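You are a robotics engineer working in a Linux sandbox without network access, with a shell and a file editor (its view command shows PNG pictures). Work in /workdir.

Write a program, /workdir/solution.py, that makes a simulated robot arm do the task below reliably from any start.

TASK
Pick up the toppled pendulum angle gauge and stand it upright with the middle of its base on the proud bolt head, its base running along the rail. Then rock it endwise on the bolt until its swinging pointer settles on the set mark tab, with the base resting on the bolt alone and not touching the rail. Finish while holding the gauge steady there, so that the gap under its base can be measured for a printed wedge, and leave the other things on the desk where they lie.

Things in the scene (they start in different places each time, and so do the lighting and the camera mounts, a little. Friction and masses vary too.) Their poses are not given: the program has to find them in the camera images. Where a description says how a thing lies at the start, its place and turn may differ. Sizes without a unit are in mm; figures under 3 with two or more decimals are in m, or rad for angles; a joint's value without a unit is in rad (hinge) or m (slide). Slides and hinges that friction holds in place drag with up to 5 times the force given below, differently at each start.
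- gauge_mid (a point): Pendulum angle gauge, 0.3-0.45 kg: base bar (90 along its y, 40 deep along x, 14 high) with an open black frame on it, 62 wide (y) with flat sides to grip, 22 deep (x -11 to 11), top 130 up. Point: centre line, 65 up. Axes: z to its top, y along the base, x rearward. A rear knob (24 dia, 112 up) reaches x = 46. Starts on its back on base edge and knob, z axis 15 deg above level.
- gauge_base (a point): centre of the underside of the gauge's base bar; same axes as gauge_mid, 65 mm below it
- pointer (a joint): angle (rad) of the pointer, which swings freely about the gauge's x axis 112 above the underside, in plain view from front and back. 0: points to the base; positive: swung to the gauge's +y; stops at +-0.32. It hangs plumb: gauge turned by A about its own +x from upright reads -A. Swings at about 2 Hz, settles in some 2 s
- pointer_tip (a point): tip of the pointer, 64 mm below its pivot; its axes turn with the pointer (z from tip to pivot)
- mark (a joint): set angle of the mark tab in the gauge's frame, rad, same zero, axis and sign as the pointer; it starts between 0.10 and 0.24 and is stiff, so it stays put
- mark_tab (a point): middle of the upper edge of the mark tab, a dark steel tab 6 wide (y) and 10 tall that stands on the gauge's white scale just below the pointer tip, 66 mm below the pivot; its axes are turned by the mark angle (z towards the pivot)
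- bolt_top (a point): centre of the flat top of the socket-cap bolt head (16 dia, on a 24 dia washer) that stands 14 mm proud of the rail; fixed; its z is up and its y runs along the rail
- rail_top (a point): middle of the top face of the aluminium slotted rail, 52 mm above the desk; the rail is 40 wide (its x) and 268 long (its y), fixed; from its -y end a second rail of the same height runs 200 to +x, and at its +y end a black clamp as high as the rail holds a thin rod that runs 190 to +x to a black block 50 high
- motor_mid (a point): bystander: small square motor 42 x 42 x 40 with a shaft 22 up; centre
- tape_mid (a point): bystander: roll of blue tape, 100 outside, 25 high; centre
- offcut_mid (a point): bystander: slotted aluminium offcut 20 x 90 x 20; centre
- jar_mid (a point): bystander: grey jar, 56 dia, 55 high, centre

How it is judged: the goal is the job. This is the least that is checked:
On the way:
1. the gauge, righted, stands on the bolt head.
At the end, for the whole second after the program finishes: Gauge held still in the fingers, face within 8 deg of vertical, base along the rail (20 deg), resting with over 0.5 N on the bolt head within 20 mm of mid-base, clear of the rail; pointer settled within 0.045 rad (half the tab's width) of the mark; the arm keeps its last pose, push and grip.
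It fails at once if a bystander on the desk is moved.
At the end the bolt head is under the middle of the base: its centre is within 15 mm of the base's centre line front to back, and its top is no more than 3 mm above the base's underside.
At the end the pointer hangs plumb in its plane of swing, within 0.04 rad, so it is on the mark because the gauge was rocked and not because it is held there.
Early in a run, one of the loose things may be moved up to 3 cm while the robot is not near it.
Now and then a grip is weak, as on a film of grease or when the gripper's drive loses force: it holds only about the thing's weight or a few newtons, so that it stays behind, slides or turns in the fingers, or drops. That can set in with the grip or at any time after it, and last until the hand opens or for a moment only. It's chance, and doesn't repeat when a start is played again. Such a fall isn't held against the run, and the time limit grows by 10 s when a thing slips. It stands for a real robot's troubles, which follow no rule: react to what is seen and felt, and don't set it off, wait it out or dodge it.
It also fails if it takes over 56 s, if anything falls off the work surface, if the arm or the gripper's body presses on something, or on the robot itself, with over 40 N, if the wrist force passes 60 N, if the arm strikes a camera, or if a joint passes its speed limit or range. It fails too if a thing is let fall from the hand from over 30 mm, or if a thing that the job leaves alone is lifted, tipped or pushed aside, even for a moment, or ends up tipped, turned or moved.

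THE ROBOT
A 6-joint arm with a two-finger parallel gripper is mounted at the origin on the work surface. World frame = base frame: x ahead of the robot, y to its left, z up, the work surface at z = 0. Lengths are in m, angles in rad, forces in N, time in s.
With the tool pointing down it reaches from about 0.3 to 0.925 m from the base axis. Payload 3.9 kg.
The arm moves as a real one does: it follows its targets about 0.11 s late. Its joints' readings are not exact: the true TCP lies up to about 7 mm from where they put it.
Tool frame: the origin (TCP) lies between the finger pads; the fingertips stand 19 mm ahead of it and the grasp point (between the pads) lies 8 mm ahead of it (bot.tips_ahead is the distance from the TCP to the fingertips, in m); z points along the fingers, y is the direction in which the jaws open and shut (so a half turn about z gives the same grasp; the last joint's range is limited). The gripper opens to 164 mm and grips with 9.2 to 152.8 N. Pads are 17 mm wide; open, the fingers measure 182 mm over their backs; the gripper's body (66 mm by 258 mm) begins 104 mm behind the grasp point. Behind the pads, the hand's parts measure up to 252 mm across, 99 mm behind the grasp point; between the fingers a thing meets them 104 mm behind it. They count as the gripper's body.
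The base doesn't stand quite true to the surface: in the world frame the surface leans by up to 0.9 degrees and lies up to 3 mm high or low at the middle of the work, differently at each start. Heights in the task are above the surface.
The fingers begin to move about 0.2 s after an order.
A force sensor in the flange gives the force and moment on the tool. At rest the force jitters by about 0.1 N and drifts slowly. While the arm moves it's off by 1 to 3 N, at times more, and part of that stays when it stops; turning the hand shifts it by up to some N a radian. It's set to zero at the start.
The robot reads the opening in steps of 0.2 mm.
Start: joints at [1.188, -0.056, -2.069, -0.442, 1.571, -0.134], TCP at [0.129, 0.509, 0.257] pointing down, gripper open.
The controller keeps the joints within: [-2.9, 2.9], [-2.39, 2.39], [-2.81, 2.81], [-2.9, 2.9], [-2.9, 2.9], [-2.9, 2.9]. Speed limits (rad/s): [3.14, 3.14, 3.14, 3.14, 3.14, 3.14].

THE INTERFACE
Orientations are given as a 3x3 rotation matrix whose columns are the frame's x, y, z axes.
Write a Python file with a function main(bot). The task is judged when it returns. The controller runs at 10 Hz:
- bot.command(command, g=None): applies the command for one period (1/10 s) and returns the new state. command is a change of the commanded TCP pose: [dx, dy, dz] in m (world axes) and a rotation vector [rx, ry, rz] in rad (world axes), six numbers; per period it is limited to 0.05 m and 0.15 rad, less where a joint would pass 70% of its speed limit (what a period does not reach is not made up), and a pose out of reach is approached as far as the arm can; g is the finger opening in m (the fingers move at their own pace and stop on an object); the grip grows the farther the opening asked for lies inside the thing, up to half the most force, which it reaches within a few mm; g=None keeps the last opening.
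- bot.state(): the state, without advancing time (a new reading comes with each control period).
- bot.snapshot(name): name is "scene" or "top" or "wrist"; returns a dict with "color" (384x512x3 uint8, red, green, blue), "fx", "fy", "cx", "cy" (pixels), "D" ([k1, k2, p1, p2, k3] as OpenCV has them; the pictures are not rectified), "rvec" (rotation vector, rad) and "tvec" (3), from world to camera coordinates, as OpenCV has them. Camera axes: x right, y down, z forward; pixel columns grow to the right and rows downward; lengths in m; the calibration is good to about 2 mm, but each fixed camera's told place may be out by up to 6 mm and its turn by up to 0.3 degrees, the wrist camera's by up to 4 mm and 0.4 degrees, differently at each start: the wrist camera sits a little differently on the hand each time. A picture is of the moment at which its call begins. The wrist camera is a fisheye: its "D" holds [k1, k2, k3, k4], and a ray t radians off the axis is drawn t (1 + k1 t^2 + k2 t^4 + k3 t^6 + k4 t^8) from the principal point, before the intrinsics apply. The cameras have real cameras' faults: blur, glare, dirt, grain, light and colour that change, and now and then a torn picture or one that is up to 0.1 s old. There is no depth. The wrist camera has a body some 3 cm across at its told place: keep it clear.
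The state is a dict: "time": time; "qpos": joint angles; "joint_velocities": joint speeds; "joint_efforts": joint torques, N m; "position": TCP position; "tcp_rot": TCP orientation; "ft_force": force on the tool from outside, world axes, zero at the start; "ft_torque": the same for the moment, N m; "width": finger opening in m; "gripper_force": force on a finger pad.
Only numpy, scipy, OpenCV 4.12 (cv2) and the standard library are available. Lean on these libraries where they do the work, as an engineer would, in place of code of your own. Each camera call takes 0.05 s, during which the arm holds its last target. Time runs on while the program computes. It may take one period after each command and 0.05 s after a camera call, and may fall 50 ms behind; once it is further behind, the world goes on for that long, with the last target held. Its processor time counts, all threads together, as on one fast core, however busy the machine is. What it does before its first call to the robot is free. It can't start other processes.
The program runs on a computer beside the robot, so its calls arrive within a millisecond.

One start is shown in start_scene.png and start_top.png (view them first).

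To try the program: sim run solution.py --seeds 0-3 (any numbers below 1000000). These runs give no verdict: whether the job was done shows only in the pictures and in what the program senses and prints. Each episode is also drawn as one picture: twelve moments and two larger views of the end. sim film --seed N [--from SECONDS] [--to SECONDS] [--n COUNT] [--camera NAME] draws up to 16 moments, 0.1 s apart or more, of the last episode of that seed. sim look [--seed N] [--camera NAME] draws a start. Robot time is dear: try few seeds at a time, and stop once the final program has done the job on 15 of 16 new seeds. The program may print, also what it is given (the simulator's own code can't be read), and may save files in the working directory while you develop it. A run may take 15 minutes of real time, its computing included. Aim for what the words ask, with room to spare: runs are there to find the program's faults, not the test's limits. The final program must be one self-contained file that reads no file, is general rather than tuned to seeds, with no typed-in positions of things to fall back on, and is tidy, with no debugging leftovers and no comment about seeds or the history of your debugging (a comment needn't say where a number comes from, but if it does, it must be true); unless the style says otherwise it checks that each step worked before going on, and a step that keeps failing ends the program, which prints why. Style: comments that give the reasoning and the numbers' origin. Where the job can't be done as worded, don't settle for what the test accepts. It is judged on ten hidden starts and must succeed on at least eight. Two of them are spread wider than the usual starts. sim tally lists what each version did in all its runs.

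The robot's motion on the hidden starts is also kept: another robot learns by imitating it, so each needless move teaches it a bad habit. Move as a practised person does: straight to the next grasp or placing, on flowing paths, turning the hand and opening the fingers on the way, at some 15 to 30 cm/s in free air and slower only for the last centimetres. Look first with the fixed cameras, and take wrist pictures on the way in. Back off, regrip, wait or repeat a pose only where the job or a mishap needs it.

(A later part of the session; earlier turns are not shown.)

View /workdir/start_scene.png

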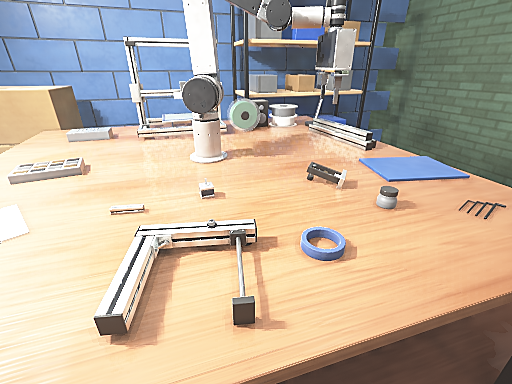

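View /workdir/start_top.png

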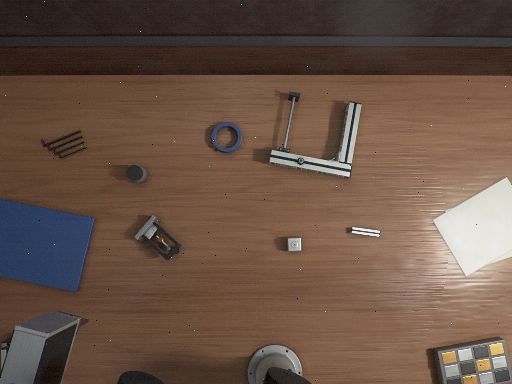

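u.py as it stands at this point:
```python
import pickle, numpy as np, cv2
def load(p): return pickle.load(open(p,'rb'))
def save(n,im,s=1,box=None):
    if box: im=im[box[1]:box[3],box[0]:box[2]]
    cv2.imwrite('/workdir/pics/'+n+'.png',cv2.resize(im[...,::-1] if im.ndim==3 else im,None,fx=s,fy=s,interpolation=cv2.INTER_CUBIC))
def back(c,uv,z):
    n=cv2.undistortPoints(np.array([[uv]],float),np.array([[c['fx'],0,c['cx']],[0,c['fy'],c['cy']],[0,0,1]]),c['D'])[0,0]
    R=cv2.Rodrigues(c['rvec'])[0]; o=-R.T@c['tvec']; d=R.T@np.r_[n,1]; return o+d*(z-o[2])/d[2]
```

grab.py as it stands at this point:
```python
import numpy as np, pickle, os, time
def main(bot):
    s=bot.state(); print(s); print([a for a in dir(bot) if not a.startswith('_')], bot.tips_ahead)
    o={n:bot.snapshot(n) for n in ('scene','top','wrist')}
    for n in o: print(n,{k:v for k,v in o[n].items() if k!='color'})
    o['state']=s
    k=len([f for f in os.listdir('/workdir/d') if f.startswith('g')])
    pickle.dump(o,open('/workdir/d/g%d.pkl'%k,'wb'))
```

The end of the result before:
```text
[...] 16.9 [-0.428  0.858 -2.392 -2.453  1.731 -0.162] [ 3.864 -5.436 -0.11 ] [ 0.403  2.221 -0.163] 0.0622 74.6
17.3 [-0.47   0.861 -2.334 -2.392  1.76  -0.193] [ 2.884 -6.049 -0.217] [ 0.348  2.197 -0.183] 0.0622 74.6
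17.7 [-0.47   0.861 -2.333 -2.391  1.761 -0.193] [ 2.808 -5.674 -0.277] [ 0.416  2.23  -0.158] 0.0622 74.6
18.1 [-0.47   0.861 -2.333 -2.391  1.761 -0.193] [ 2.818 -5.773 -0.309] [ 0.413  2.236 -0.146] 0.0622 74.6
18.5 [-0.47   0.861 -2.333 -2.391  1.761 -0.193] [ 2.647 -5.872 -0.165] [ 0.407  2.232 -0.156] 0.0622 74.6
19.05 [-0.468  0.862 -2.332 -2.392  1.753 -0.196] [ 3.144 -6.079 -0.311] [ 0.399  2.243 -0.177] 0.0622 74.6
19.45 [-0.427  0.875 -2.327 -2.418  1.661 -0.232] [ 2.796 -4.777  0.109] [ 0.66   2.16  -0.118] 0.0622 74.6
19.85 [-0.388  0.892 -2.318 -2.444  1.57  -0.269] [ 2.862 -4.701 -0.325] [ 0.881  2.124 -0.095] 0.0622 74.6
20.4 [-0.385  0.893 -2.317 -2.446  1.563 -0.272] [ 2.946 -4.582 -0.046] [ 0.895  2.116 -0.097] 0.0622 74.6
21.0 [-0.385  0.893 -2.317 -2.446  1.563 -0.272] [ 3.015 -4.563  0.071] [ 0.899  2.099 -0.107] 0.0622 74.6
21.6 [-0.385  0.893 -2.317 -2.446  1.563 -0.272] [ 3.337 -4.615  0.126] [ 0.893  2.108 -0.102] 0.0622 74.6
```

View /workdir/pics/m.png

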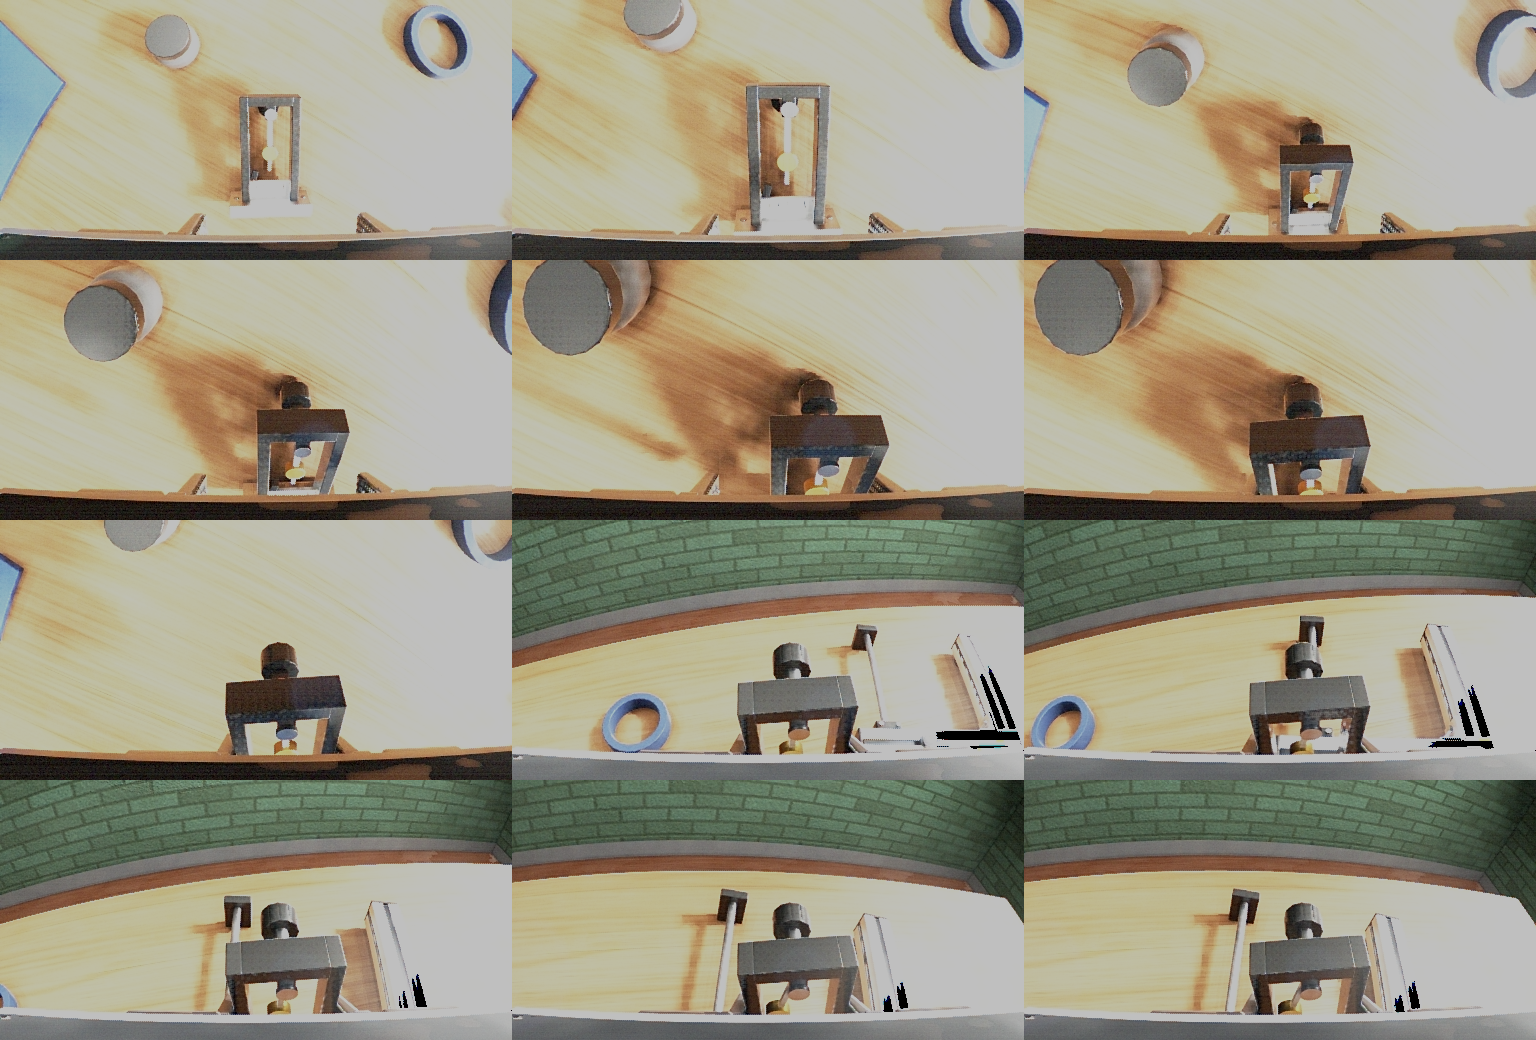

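```bash
cd /workdir; python3 -c "
from u import *
log,p=load('d/ex1.pkl')
f=lambda i,b,s,n='wrist':cv2.resize(p[i][n]['color'][b[1]:b[1]+b[2],b[0]:b[0]+b[2]],(s,s),interpolation=cv2.INTER_CUBIC)
save('m',np.vstack([np.hstack([f(1,(195,75,165),750),f(2,(215,110,130),750)]),np.hstack([f(3,(230,110,130),750),f(9,(120,130,110),750,'scene')])]))
"
cat > fk.py <<'E'
from u import *
from scipy.spatial.transform import Rotation as Ro
from scipy.optimize import least_squares
log,p=load('d/ex1.pkl')
Q=np.array([s['qpos'] for s in log]);P=np.array([s['position'] for s in log]);R=np.array([s['tcp_rot'] for s in log])
import itertools
def rot(a,q): return Ro.from_rotvec(np.outer(q,a)).as_matrix()
X,Y,Z=np.eye(3)
best=[]
for a5 in (X,-X,Z,-Z):
  for a6 in (Y,-Y):
   for s in (1,-1):
    Rs=[rot(Z,Q[:,0])]
    for a,q in zip((s*Y,-s*Y,s*Y,a5,a6),Q.T[1:]): Rs.append(Rs[-1]@rot(a,q))
    E=Rs[-1].transpose(0,2,1)@R
    best.append((E.std(0).sum(),a5,a6,s,E.mean(0),Rs))
best.sort(key=lambda b:b[0])
np.set_printoptions(precision=4,suppress=True,linewidth=200)
for b in best[:3]: print(b[:5])
Rs=best[0][5]
A=np.concatenate(Rs,2).reshape(-1,18); x=np.linalg.lstsq(A,P.ravel(),rcond=1e-6)[0]; print(x.reshape(6,3),np.abs(A@x-P.ravel()).max())
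E
python3 fk.py
```

View /workdir/pics/m.png

```text
(np.float64(1.3857798544394193e-15), array([0., 0., 1.]), array([-0., -1., -0.]), 1, array([[ 0., -1., -0.],
       [ 0.,  0., -1.],
       [ 1.,  0.,  0.]]))
(np.float64(0.34521117492287057), array([-1., -0., -0.]), array([0., 1., 0.]), 1, array([[ 0.0085, -0.1019,  0.9921],
       [-0.9921, -0.1031, -0.007 ],
       [ 0.1019, -0.9845, -0.1031]]))
(np.float64(0.41649020835038686), array([0., 0., 1.]), array([0., 1., 0.]), 1, array([[ 0.1981, -0.9645, -0.    ],
       [ 0.    ,  0.    , -1.    ],
       [ 0.9645,  0.1981,  0.    ]]))
[[-0.      0.0176  0.2735]
 [ 0.      0.0176  0.423 ]
 [-0.      0.0176  0.3556]
 [-0.      0.0176  0.1113]
 [-0.     -0.1431  0.1113]
 [ 0.     -0.1431  0.    ]] 7.216449660063518e-16
```

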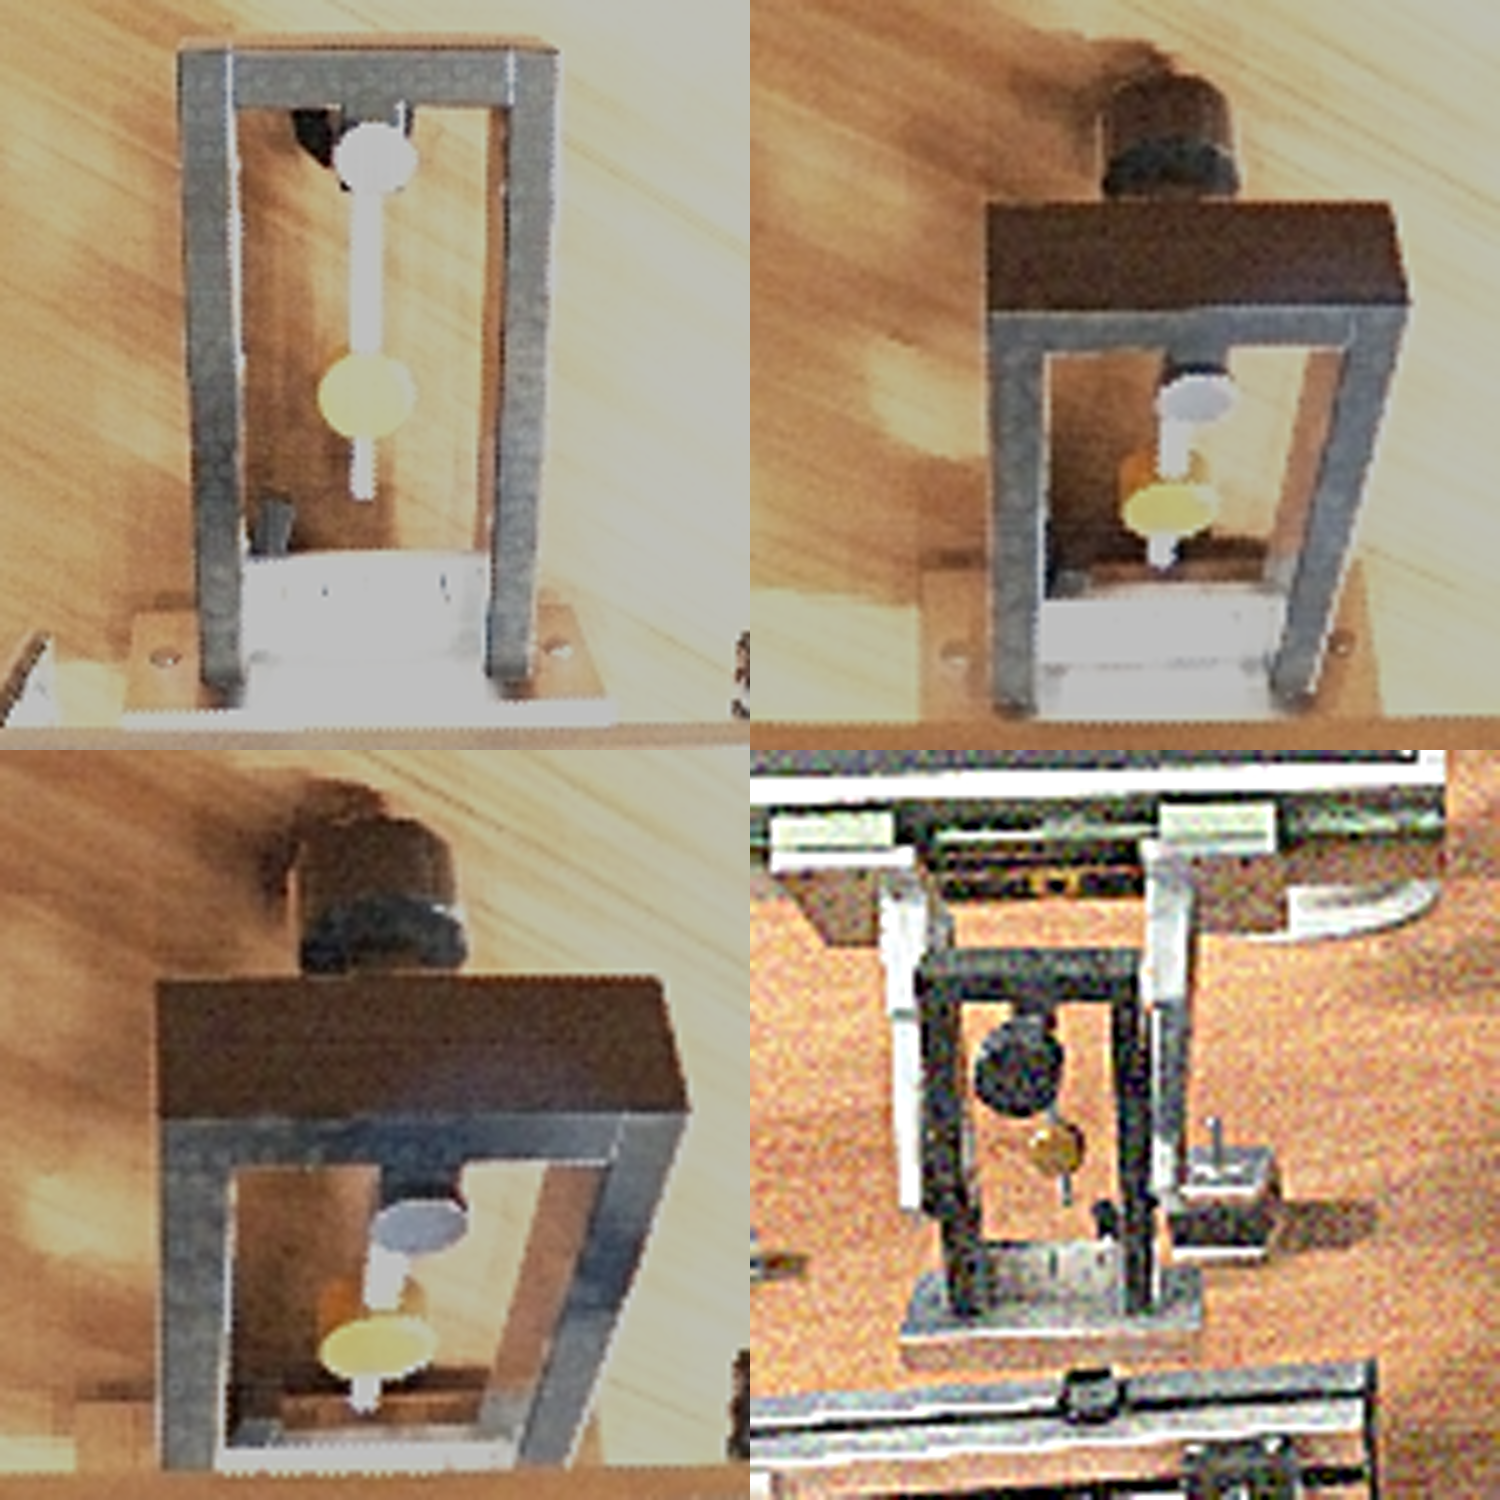

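```bash
cd /workdir; cat > feas.py <<'E'
import numpy as np
from scipy.spatial.transform import Rotation as Ro
from u import *
H,L1,L2,OFF,D5,D6=.2735,.423,.3556,.0704,.2226,.2862
def ik(p,R):
    w=p-D6*R[:,2]; r=np.hypot(w[0],w[1]); q1=np.arctan2(w[1],w[0])-np.arcsin(OFF/r)
    c,s=np.cos(q1),np.sin(q1); M=np.array([[c,s,0],[-s,c,0],[0,0,1]])@R
    q5=np.arccos(-M[1,2]); t=np.arctan2(-M[2,2],M[0,2]); q6=np.arctan2(M[1,0],-M[1,1])
    x=np.sqrt(r*r-OFF*OFF)-D5*np.sin(t); z=w[2]-H-D5*np.cos(t)
    k=(x*x+z*z-L1*L1-L2*L2)/(2*L1*L2)
    e=np.arccos(np.clip(k,-1,1)); q2=np.arctan2(x,z)-np.arctan2(L2*np.sin(e),L1+L2*np.cos(e))
    return np.array([q1,q2,-e,t-q2-e,q5,q6]),x,z+H
if __name__=='__main__':
  log,p=load('d/ex1.pkl')
  for s in log[::40]: print(ik(s['position'],s['tcp_rot'])[0]-s['qpos'])
  def ok(p,R):
    q,x,z=ik(p,R); return .35<-q[2]<2.66 and abs(q[3])<2.82 and abs(q[5])<2.85 and z>.11 and .35<q[4]<2.8
  def hand(phi,low):
    z=np.array([np.cos(phi),0,-np.sin(phi)]); x=np.array([np.sin(phi),0,np.cos(phi)])*(-1 if low else 1); return np.c_[x,np.cross(z,x),z]
  rng=np.random.default_rng(0); from collections import Counter; C=Counter(); N=1500
  for i in range(N):
    g=np.array([rng.uniform(.38,.62),rng.uniform(.1,.36),.04]); h=rng.uniform(-np.pi,np.pi)
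    b=np.array([rng.uniform(.48,.68),rng.uniform(-.28,-.02),.066]); ry=rng.uniform(-.26,.26); m=rng.uniform(.1,.24)
    G=Ro.from_euler('ZY',[h,np.radians(75)]).as_matrix()
    res={}
    for low in (1,0):
      for far in (1,0):
        for ph in range(15,80,5):
          T=hand(np.radians(ph),low); R=G@T
          if not(ok(g,R) and ok(g+[0,0,.08],R)): continue
          for dy in (0,-.12,.12):
            U=Ro.from_euler('Z',ry+dy+np.pi*far).as_matrix(); V=U@Ro.from_euler('X',-m).as_matrix()
            if ok(b+[0,0,.11],U@T) and ok(b+U[:,2]*.075,U@T) and ok(b+V[:,2]*.075,V@T): res.setdefault((low,far),[]).append(ph); break
    key=next(((k) for k in [(1,1),(1,0),(0,0),(0,1)] if k in res),None); C[key]+=1
    if key!=(1,1) and i<250: print(np.round([np.hypot(*g[:2]),(h-np.arctan2(g[1],g[0])+np.pi)%(2*np.pi)-np.pi,np.hypot(*b[:2])],2),{k:(v[0],v[-1]) for k,v in res.items()})
    if key==(1,1): C['phi',min(res[key],key=lambda a:abs(a-45))]+=1
  print({k:round(v/N,3) for k,v in C.items()})
E
python3 feas.py
```

```text
[-3.26835128e-04  1.45105312e-04 -1.32435704e-04 -2.77534034e-04
 -2.89537588e-07  2.68725689e-01]
[-3.03427294e-04  2.24961543e-04 -2.29302460e-05 -2.47888251e-04
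  4.70473488e-07  2.38234240e-01]
[-2.35126305e-04  5.57360407e-05 -2.22137257e-04 -2.87057221e-04
 -1.16210304e-04  1.56976256e-01]
[-2.68292866e-04  9.24799715e-05 -1.83968350e-04 -2.97628224e-04
 -7.14366289e-05  3.86949556e-02]
[-3.53059055e-04 -1.59636853e-06  1.48488302e-04  1.90933559e-04
  2.46616807e-04  3.24872173e-01]
[-3.71631296e-04  1.61940941e-05  1.69972502e-04  1.51811975e-04
  2.68202992e-04  5.43425348e-01]
[ 0.54 -0.12  0.64] {(0, 1): (30, 75), (0, 0): (25, 75)}
[0.49 2.34 0.63] {}
[0.49 0.11 0.72] {(0, 1): (55, 75), (0, 0): (35, 75)}
[0.47 3.09 0.68] {}
[ 0.5  -0.08  0.61] {(0, 1): (70, 75), (0, 0): (40, 75)}
[ 0.44 -2.53  0.68] {}
[ 0.53 -0.15  0.68] {(0, 1): (60, 75), (0, 0): (35, 75)}
[0.44 2.26 0.58] {}
[0.49 0.09 0.67] {(0, 1): (40, 75), (0, 0): (35, 75)}
[ 0.4  -2.45  0.62] {}
[0.43 2.26 0.56] {}
[ 0.63 -0.04  0.6 ] {(0, 1): (35, 70), (0, 0): (35, 70)}
[0.48 0.03 0.63] {(0, 0): (40, 75)}
[ 0.53 -0.47  0.66] {(0, 1): (35, 75), (0, 0): (30, 75)}
[ 0.58 -0.41  0.64] {(0, 0): (40, 75)}
[ 0.58 -0.33  0.66] {(0, 0): (35, 75)}
[0.57 0.28 0.67] {(1, 0): (35, 40), (0, 1): (65, 75), (0, 0): (35, 75)}
[0.54 0.03 0.63] {(0, 0): (40, 75)}
[ 0.54 -0.01  0.54] {(0, 1): (30, 75), (0, 0): (65, 75)}
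[ 0.41 -0.11  0.66] {(0, 1): (40, 75), (0, 0): (30, 75)}
[ 0.46 -2.29  0.62] {}
[0.46 2.8  0.69] {}
[ 0.58 -0.34  0.64] {(0, 1): (45, 75), (0, 0): (35, 75)}
[0.58 0.03 0.53] {(0, 1): (25, 75), (0, 0): (60, 75)}
[ 0.51 -0.3   0.58] {(0, 1): (40, 75), (0, 0): (45, 75)}
[ 0.58 -0.37  0.67] {(0, 1): (70, 75), (0, 0): (35, 75)}
[ 0.41 -0.44  0.63] {(0, 1): (55, 75), (0, 0): (40, 75)}
[0.53 0.16 0.62] {(0, 1): (75, 75), (0, 0): (40, 75)}
[ 0.55 -0.22  0.58] {(0, 1): (35, 75), (0, 0): (40, 75)}
[ 0.57 -0.02  0.52] {(0, 1): (45, 75), (0, 0): (70, 75)}
[ 0.49 -0.45  0.6 ] {(0, 1): (70, 75), (0, 0): (45, 75)}
[ 0.53 -0.21  0.52] {(0, 1): (70, 75), (0, 0): (70, 75)}
[ 0.53 -0.22  0.49] {(0, 0): (75, 75)}
[ 0.57 -0.19  0.66] {(0, 0): (35, 75)}
{(1, 1): 0.849, ('phi', 45): 0.726, ('phi', 50): 0.04, (0, 0): 0.097, None: 0.045, ('phi', 25): 0.015, ('phi', 40): 0.024, ('phi', 35): 0.015, ('phi', 15): 0.003, (1, 0): 0.009, ('phi', 30): 0.013, ('phi', 20): 0.006, ('phi', 55): 0.004, ('phi', 75): 0.001, ('phi', 65): 0.001}
```

```bash
cd /workdir; sed -i 's/q6=np.arctan2(M\[1,0\],-M\[1,1\])/q6=np.arctan2(-M[1,0],-M[1,1])/' feas.py; python3 -c "
from u import *
log,p=load('d/ex1.pkl')
np.set_printoptions(precision=3,suppress=True,linewidth=200)
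for s in log[::6]: print(round(s['time'],2),s['joint_velocities'][0].round(3),s['joint_efforts'])
print([round(s['joint_efforts'][0],2) for s in log[-40:]])
"; sim run grab.py --seeds 3 | tail -1; python3 -c "
from u import *
c=load('d/g1.pkl')['top']; save('m',c['color'],5,(160,90,380,260))"
```

View /workdir/pics/m.png

```text
0.1 -0.019 [ -3.56  -32.135  26.396  -8.415  -0.042   0.003]
0.7 -0.372 [ -3.605 -29.637  25.965  -8.751  -0.07   -0.273]
1.3 -0.502 [ -3.006 -19.686  25.422  -8.765  -0.106  -0.27 ]
1.9 -0.343 [ -2.375 -25.722  30.793  -8.708  -0.086   0.282]
2.5 -0.052 [ -1.757 -31.655  29.832  -8.673  -0.096   0.253]
3.25 -0.002 [ -3.358 -27.909  21.912  -8.913  -0.128   0.279]
3.85 -0.001 [ -2.935 -36.857  19.811  -8.722  -0.129   0.271]
4.5 0.007 [  2.75  -35.184  27.358  -6.174  -0.341   0.274]
5.1 0.034 [  2.358 -41.509  30.068  -5.747  -0.437   0.273]
5.7 0.01 [  2.429 -57.885  30.306  -5.077  -0.46    0.257]
6.35 -0.001 [  1.801 -67.015  23.547  -6.149  -0.463   0.215]
6.95 -0.007 [ -3.191 -65.932  24.598  -6.248  -0.466  -0.266]
7.6 -0.001 [ -3.428 -65.011  22.907  -6.19   -0.477  -0.265]
8.2 -0.004 [ -3.225 -53.173  22.498  -6.197  -0.474  -0.268]
8.8 -0.001 [ -3.208 -52.838  21.709  -6.199  -0.483  -0.278]
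9.5 0.003 [ -2.647 -52.886  21.728  -5.92   -0.15   -0.247]
10.1 -0.0 [ -2.652 -52.877  21.713  -5.678  -0.154  -0.246]
10.8 -0.0 [ -1.714 -65.695  31.148  -4.423   0.081  -0.215]
11.4 0.001 [ -1.357 -60.329  31.558  -4.562   0.101  -0.197]
12.05 -0.039 [ -4.41  -65.232  25.104  -6.912  -0.748   0.292]
12.65 -0.198 [ -3.445 -52.543  25.415  -8.558  -0.777   0.273]
13.25 -0.281 [ -3.26  -27.207  23.027 -10.7    -0.886   0.252]
13.85 -0.233 [ -2.678 -33.43   11.269  -9.961  -0.089   0.273]
14.45 -0.012 [ -2.472 -39.783   9.239  -9.449   0.009   0.258]
15.2 -0.378 [ -4.783 -37.041   8.414  -9.903   0.026  -0.338]
15.8 -0.131 [ -0.233 -42.906   6.231 -10.207   0.713  -0.192]
16.5 -0.146 [ -4.498 -51.775   8.022  -7.787   0.518  -0.308]
17.1 -0.107 [ -2.01  -44.314   9.747  -8.359   0.891  -0.256]
17.7 0.0 [ -2.517 -44.982  10.948  -8.101   0.771  -0.274]
18.3 -0.0 [ -2.985 -44.972  10.944  -8.103   0.629  -0.25 ]
19.05 0.045 [  3.453 -44.997  10.966 -10.278   0.116  -0.309]
19.65 0.105 [  1.985 -45.553  10.574  -9.874  -0.249  -0.267]
20.4 0.001 [  1.995 -45.735  10.382  -9.869  -0.405  -0.287]
21.3 0.0 [  2.225 -45.514  10.309  -9.869  -0.407  -0.271]
[np.float64(-2.36), np.float64(-2.01), np.float64(-1.65), np.float64(-2.2), np.float64(-2.83), np.float64(-2.47), np.float64(-2.46), np.float64(-2.52), np.float64(-2.61), np.float64(-2.69), np.float64(-2.75), np.float64(-2.83), np.float64(-2.9), np.float64(-2.99), np.float64(-3.06), np.float64(-3.14), np.float64(-3.21), np.float64(-3.29), np.float64(2.54), np.float64(3.45), np.float64(3.12), np.float64(2.82), np.float64(2.58), np.float64(2.36), np.float64(2.18), np.float64(1.98), np.float64(1.78), np.float64(1.58), np.float64(1.85), np.float64(2.07), np.float64(1.97), np.float64(1.99), np.float64(2.04), np.float64(2.07), np.float64(2.1), np.float64(2.15), np.float64(2.19), np.float64(2.23), np.float64(2.27), np.float64(2.29)]
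1 run
```

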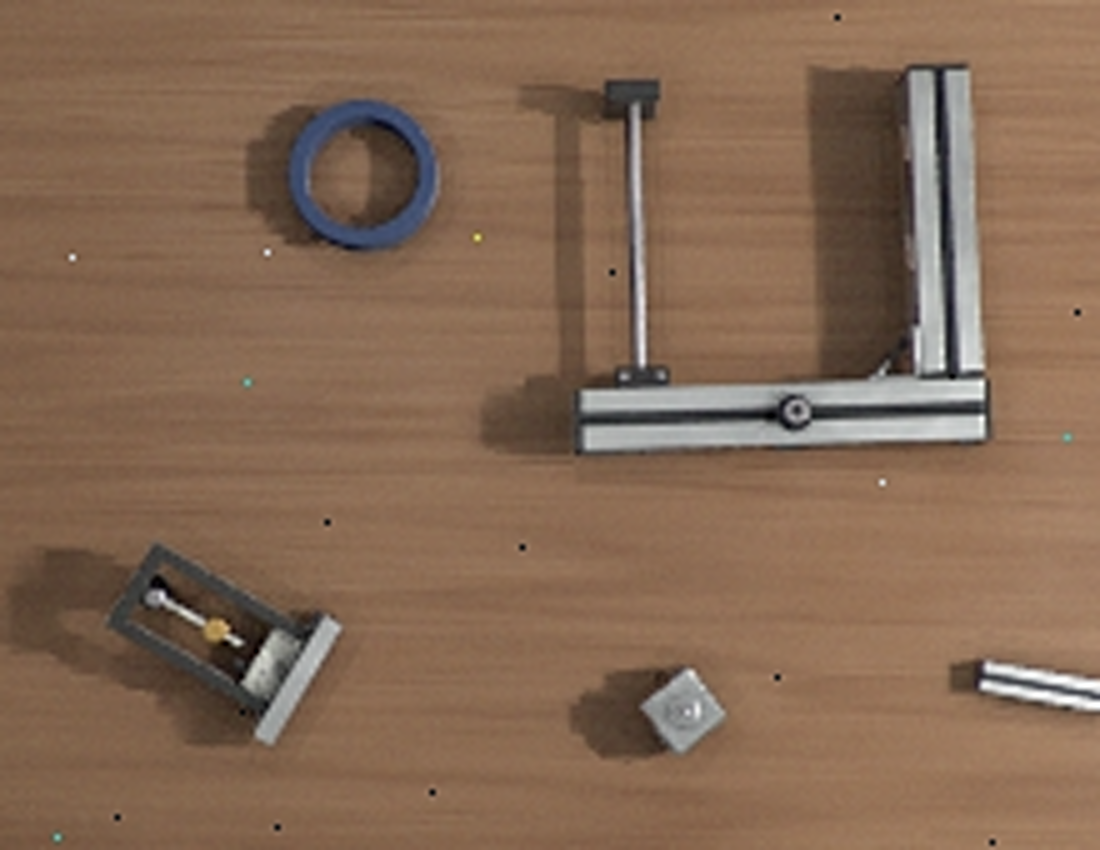

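```bash
cd /workdir; cat > ex2.py <<'E'
import numpy as np, pickle, cv2
from scipy.spatial.transform import Rotation as Ro
log=[];pics=[]
def back(c,uv,z):
    uv=(160+uv[0]/5-.4,90+uv[1]/5-.4)
    n=cv2.undistortPoints(np.array([[uv]],float),np.array([[c['fx'],0,c['cx']],[0,c['fy'],c['cy']],[0,0,1]]),c['D'])[0,0]
    R=cv2.Rodrigues(c['rvec'])[0]; o=-R.T@c['tvec']; d=R.T@np.r_[n,1]; return o+d*(z-o[2])/d[2]
def main(bot):
    s=bot.state(); P=[s['position'].copy(),s['tcp_rot'].copy()]
    def go(p,R,T,g=None,hold=3):
        p0,R0=P; rv=Ro.from_matrix(R@R0.T).as_rotvec(); n=int(T*10); a0=0
        for i in range(1,n+1):
            t=i/n; a=t*t*(3-2*t)
            s=bot.command(np.r_[(p-p0)*(a-a0),rv*(a-a0)],g); a0=a; s['cmd']=p0+(p-p0)*a; log.append(s)
        for i in range(hold): log.append(bot.command(np.zeros(6),g))
        P[:]=[p,R]
    def snap(*ns):
        pics.append(dict(state=bot.state(),**{n:bot.snapshot(n) for n in ns}))
    def hand(phi):
        z=np.array([np.cos(phi),0,-np.sin(phi)]); x=-np.array([np.sin(phi),0,np.cos(phi)]); return np.c_[x,np.cross(z,x),z]
    c=bot.snapshot('top')
    a=back(c,(297,680),.04); b=back(c,(135,585),.063); hd=np.arctan2(*(b-a)[1::-1])
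    G=Ro.from_euler('ZY',[hd,np.radians(75)]).as_matrix(); o=a-G@[-.02,0,.007]
    bolt=back(c,(795,410),.066); print(o,hd,bolt)
    T=hand(np.radians(50)); R=G@T; g=o+G@[0,0,.075]-.008*R[:,2]
    try:
        go(g+[0,0,.14]-.04*R[:,2],G@hand(np.radians(25)),3,.09); snap('wrist','scene')
        go(g-.09*R[:,2],R,1.2); snap('wrist')
        go(g-.04*R[:,2],R,.7); snap('wrist')
        go(g,R,.7); snap('wrist','scene')
        go(P[0],R,.1,.05,hold=7); snap('wrist')
        go(P[0]+[0,0,.12],R,1.2); snap('wrist')
        U=Ro.from_euler('Z',np.pi+.03).as_matrix(); R=U@T; e=bolt+[0,0,.075]-.008*R[:,2]
        go(e+[0,.13,.06],R,2.5); snap('wrist','scene','top')
        go(e+[0,.07,.04],R,.7); snap('wrist')
        go(e+[0,0,.015],R,.9,hold=5); snap('wrist','scene','top')
        f0=log[-1]['ft_force'][2]
        for i in range(60):
            P[0]=P[0]+[0,0,-.0005]; s=bot.command([0,0,-.0005,0,0,0]); log.append(s)
            print(i,round(P[0][2]*1e3,2),round(s['position'][2]*1e3,2),s['ft_force'].round(2),s['ft_torque'].round(3))
            if s['ft_force'][2]-f0>5: break
        for i in range(15):
            s=bot.command(np.zeros(6)); log.append(s); print(round(s['position'][2]*1e3,2),s['ft_force'].round(2),s['ft_torque'].round(3))
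        snap('wrist','scene')
        go(P[0]+[0,0,.006],R,.4,hold=1)
        go(P[0],Ro.from_rotvec(-.17*U[:,0]).as_matrix()@R,1,hold=0)
        for i in range(12):
            log.append(bot.command(np.zeros(6))); snap('wrist')
    finally:
        pickle.dump((log,pics),open('/workdir/d/ex2.pkl','wb'))
E
sim run ex2.py --seeds 3;  python3 -c "
from u import *
log,p=load('d/ex2.pkl')
ims=[q['wrist']['color'] for q in p[:11]]+[p[-1]['wrist']['color']]
ims=[i[:260] for i in ims]
save('m',np.vstack([np.hstack(ims[r*3:r*3+3]) for r in range(4)]))"
```

View /workdir/pics/m.png

```text
seed 3: stopped at 23.96 s: the arm or the gripper's body pressed on something with over 40 N (23.96 s)
  peaks (forces smoothed over 0.04 s; joint_speed as a share of its limit): {'wrist_N': 46.22, 'joint_speed': 0.58}
  printed:
    [0.4471393  0.16693544 0.01886975] 1.0482133422812097 [ 0.62422158 -0.1482331   0.066     ]
    0 161.63 219.5 [-1.68 -1.44 -0.9 ] [-0.999 -0.243 -0.021]
    1 161.13 219.7 [-1.71 -1.45 -0.76] [-1.014 -0.25  -0.016]
    2 160.63 219.36 [-1.54 -1.4  -0.83] [-0.992 -0.245 -0.016]
    3 160.13 218.38 [-1.1  -1.44 -0.92] [-1.02  -0.25  -0.036]
    4 159.63 217.76 [-1.27 -1.38 -1.13] [-1.011 -0.25  -0.012]
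    5 159.13 217.81 [-0.89 -1.67 -0.54] [-0.991 -0.263 -0.013]
    6 158.63 217.56 [-0.94 -1.78 -0.58] [-0.999 -0.253 -0.032]
    7 158.13 217.21 [-1.45 -1.7  -0.55] [-0.999 -0.258 -0.015]
    8 157.63 216.97 [-0.92 -1.91 -0.4 ] [-1.012 -0.235 -0.015]
    9 157.13 216.74 [-1.08 -1.7  -0.74] [-1.009 -0.244 -0.011]
    10 156.63 216.54 [-1.22 -1.85 -0.43] [-1.007 -0.245 -0.022]
    11 156.13 216.32 [-1.13 -1.92 -0.12] [-1.018 -0.252 -0.013]
    12 155.63 216.12 [-1.57 -1.99 -0.32] [-1.016 -0.234 -0.022]
    13 155.13 215.94 [-1.5  -1.81 -0.3 ] [-1.016 -0.239 -0.014]
    14 154.63 215.75 [-1.72 -1.49 -0.68] [-1.006 -0.238 -0.01 ]
    15 154.13 215.57 [-1.57 -1.78 -0.27] [-1.014 -0.241 -0.012]
    16 153.63 215.39 [-1.52 -1.68 -0.88] [-1.006 -0.239 -0.022]
    17 153.13 215.21 [-1.62 -1.61 -0.53] [-1.006 -0.252 -0.022]
    18 152.63 215.03 [-1.66 -1.48 -0.36] [-1.002 -0.245 -0.018]
    19 152.13 214.84 [-1.48 -1.56 -0.45] [-0.994 -0.254 -0.013]
    20 151.63 214.67 [-1.33 -1.17 -0.3 ] [-0.999 -0.237 -0.015]
    21 151.13 214.48 [-1.32 -1.5  -0.32] [-1.007 -0.238 -0.007]
    22 150.63 214.3 [-1.73 -1.38 -0.56] [-0.996 -0.246 -0.032]
    23 150.13 214.12 [-1.55 -1.4  -0.39] [-1.008 -0.237 -0.006]
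    24 149.63 213.94 [-1.31 -1.25 -0.37] [-0.992 -0.25  -0.017]
    25 149.13 213.75 [-1.16 -1.28 -0.42] [-0.987 -0.249 -0.019]
    26 148.63 213.56 [-1.38 -1.33 -0.22] [-0.998 -0.249 -0.007]
    27 148.13 213.37 [-1.42 -1.53 -0.41] [-0.986 -0.243 -0.023]
    28 147.63 213.19 [-1.13 -1.35 -0.36] [-1.    -0.255 -0.01 ]
    29 147.13 213.01 [-1.57 -1.48 -0.42] [-1.003 -0.241 -0.012]
    30 146.63 212.82 [-1.13 -1.7  -0.17] [-0.994 -0.249 -0.01 ]
    31 146.13 212.63 [-0.96 -1.47 -0.39] [-1.006 -0.258 -0.002]
    32 145.63 212.44 [-1.12 -1.85 -0.28] [-0.989 -0.254 -0.019]
    33 145.13 212.25 [-0.99 -1.85 -0.38] [-0.992 -0.241 -0.016]
    34 144.63 212.06 [-1.06 -1.71 -0.47] [-1.007 -0.254 -0.009]
    35 144.13 211.88 [-1.31 -1.43 -0.6 ] [-0.996 -0.244 -0.01 ]
    36 143.63 211.68 [-1.22 -1.53 -0.46] [-0.995 -0.271 -0.008]
    37 143.13 211.49 [-1.06 -1.64 -0.32] [-0.994 -0.239 -0.014]
    38 142.63 211.3 [-1.06 -1.63 -0.51] [-0.998 -0.242 -0.014]
    39 142.13 211.1 [-1.12 -1.65 -0.54] [-0.989 -0.245 -0.021]
    40 141.63 210.91 [-1.12 -1.73 -0.72] [-0.992 -0.249 -0.012]
    41 141.13 210.71 [-1.38 -1.57 -0.26] [-0.997 -0.24  -0.011]
    42 140.63 210.52 [-1.35 -1.96 -0.46] [-0.997 -0.244 -0.025]
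    43 140.13 210.32 [-1.47 -2.   -0.37] [-0.999 -0.246 -0.015]
    44 139.63 210.12 [-1.45 -1.85 -0.45] [-0.991 -0.235 -0.002]
    45 139.13 209.93 [-1.04 -1.66 -0.27] [-0.992 -0.252 -0.023]
    46 138.63 209.72 [-1.29 -1.79 -0.41] [-0.993 -0.245 -0.008]
    47 138.13 209.53 [-1.39 -1.48 -0.06] [-0.979 -0.243 -0.012]
    48 137.63 209.33 [-1.44 -1.16  0.14] [-0.986 -0.249 -0.018]
    49 137.13 209.13 [-1.3  -1.54 -0.49] [-0.993 -0.229 -0.007]
    50 136.63 208.92 [-1.41 -1.49 -0.34] [-0.997 -0.237 -0.004]
    51 136.13 208.72 [-1.67 -1.4  -0.35] [-0.994 -0.236 -0.003]
    52 135.63 208.52 [-1.71 -1.4  -0.48] [-0.985 -0.242 -0.011]
    53 135.13 208.31 [-1.66 -1.39 -0.6 ] [-0.989 -0.244 -0.028]
    54 134.63 208.11 [-1.54 -1.59 -0.49] [-0.985 -0.24  -0.021]
    55 134.13 207.9 [-1.7  -1.64 -0.31] [-0.984 -0.239 -0.019]
    56 133.63 207.63 [-1.63 -1.44 -0.47] [-0.978 -0.234 -0.018]
    57 133.13 207.4 [-1.4  -1.73 -0.64] [-0.981 -0.239 -0.025]
    58 132.63 207.2 [-1.37 -1.38 -0.44] [-0.976 -0.245 -0.009]
    59 132.13 206.99 [-1.55 -1.56 -0.34] [-0.984 -0.227 -0.009]
    206.82 [-1.26 -1.49 -0.53] [-0.983 -0.246 -0.012]
    206.8 [-1.59 -1.64 -0.36] [-0.98  -0.236 -0.018]
    206.79 [-1.5  -1.87 -0.32] [-0.98  -0.238 -0.005]
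    206.78 [-1.57 -1.68 -0.41] [-0.98  -0.244 -0.023]
    206.79 [-1.58 -1.45 -0.39] [-0.994 -0.248 -0.011]
    206.78 [-1.39 -1.56 -0.39] [-0.985 -0.242 -0.013]
    206.79 [-1.47 -1.7  -0.47] [-0.987 -0.247 -0.011]
    206.78 [-1.38 -1.62 -0.52] [-0.992 -0.239 -0.013]
    206.79 [-1.38 -1.68 -0.42] [-0.993 -0.231 -0.022]
    206.79 [-1.52 -1.68 -0.3 ] [-0.985 -0.23  -0.017]
    206.79 [-1.64 -1.46 -0.42] [-0.976 -0.227 -0.018]
    206.8 [-1.55 -1.68 -0.49] [-0.981 -0.241 -0.012]
    206.79 [-1.63 -1.65 -0.45] [-0.985 -0.236 -0.025]
    206.78 [-1.32 -1.59 -0.49] [-0.987 -0.242 -0.017]
    206.8 [-1.51 -1.64 -0.3 ] [-0.98  -0.227 -0.009]
seed 3 drawn, picture: /workdir/pics/film_4_3.png
1 run
Traceback (most recent call last):
  File "<string>", line 6, in <module>
    save('m',np.vstack([np.hstack(ims[r*3:r*3+3]) for r in range(4)]))
             ~~~~~~~~~^^^^^^^^^^^^^^^^^^^^^^^^^^^^^^^^^^^^^^^^^^^^^^^
ValueError: all the input array dimensions except for the concatenation axis must match exactly, but along dimension 1, the array at index 0 has size 1536 and the array at index 3 has size 1024
```

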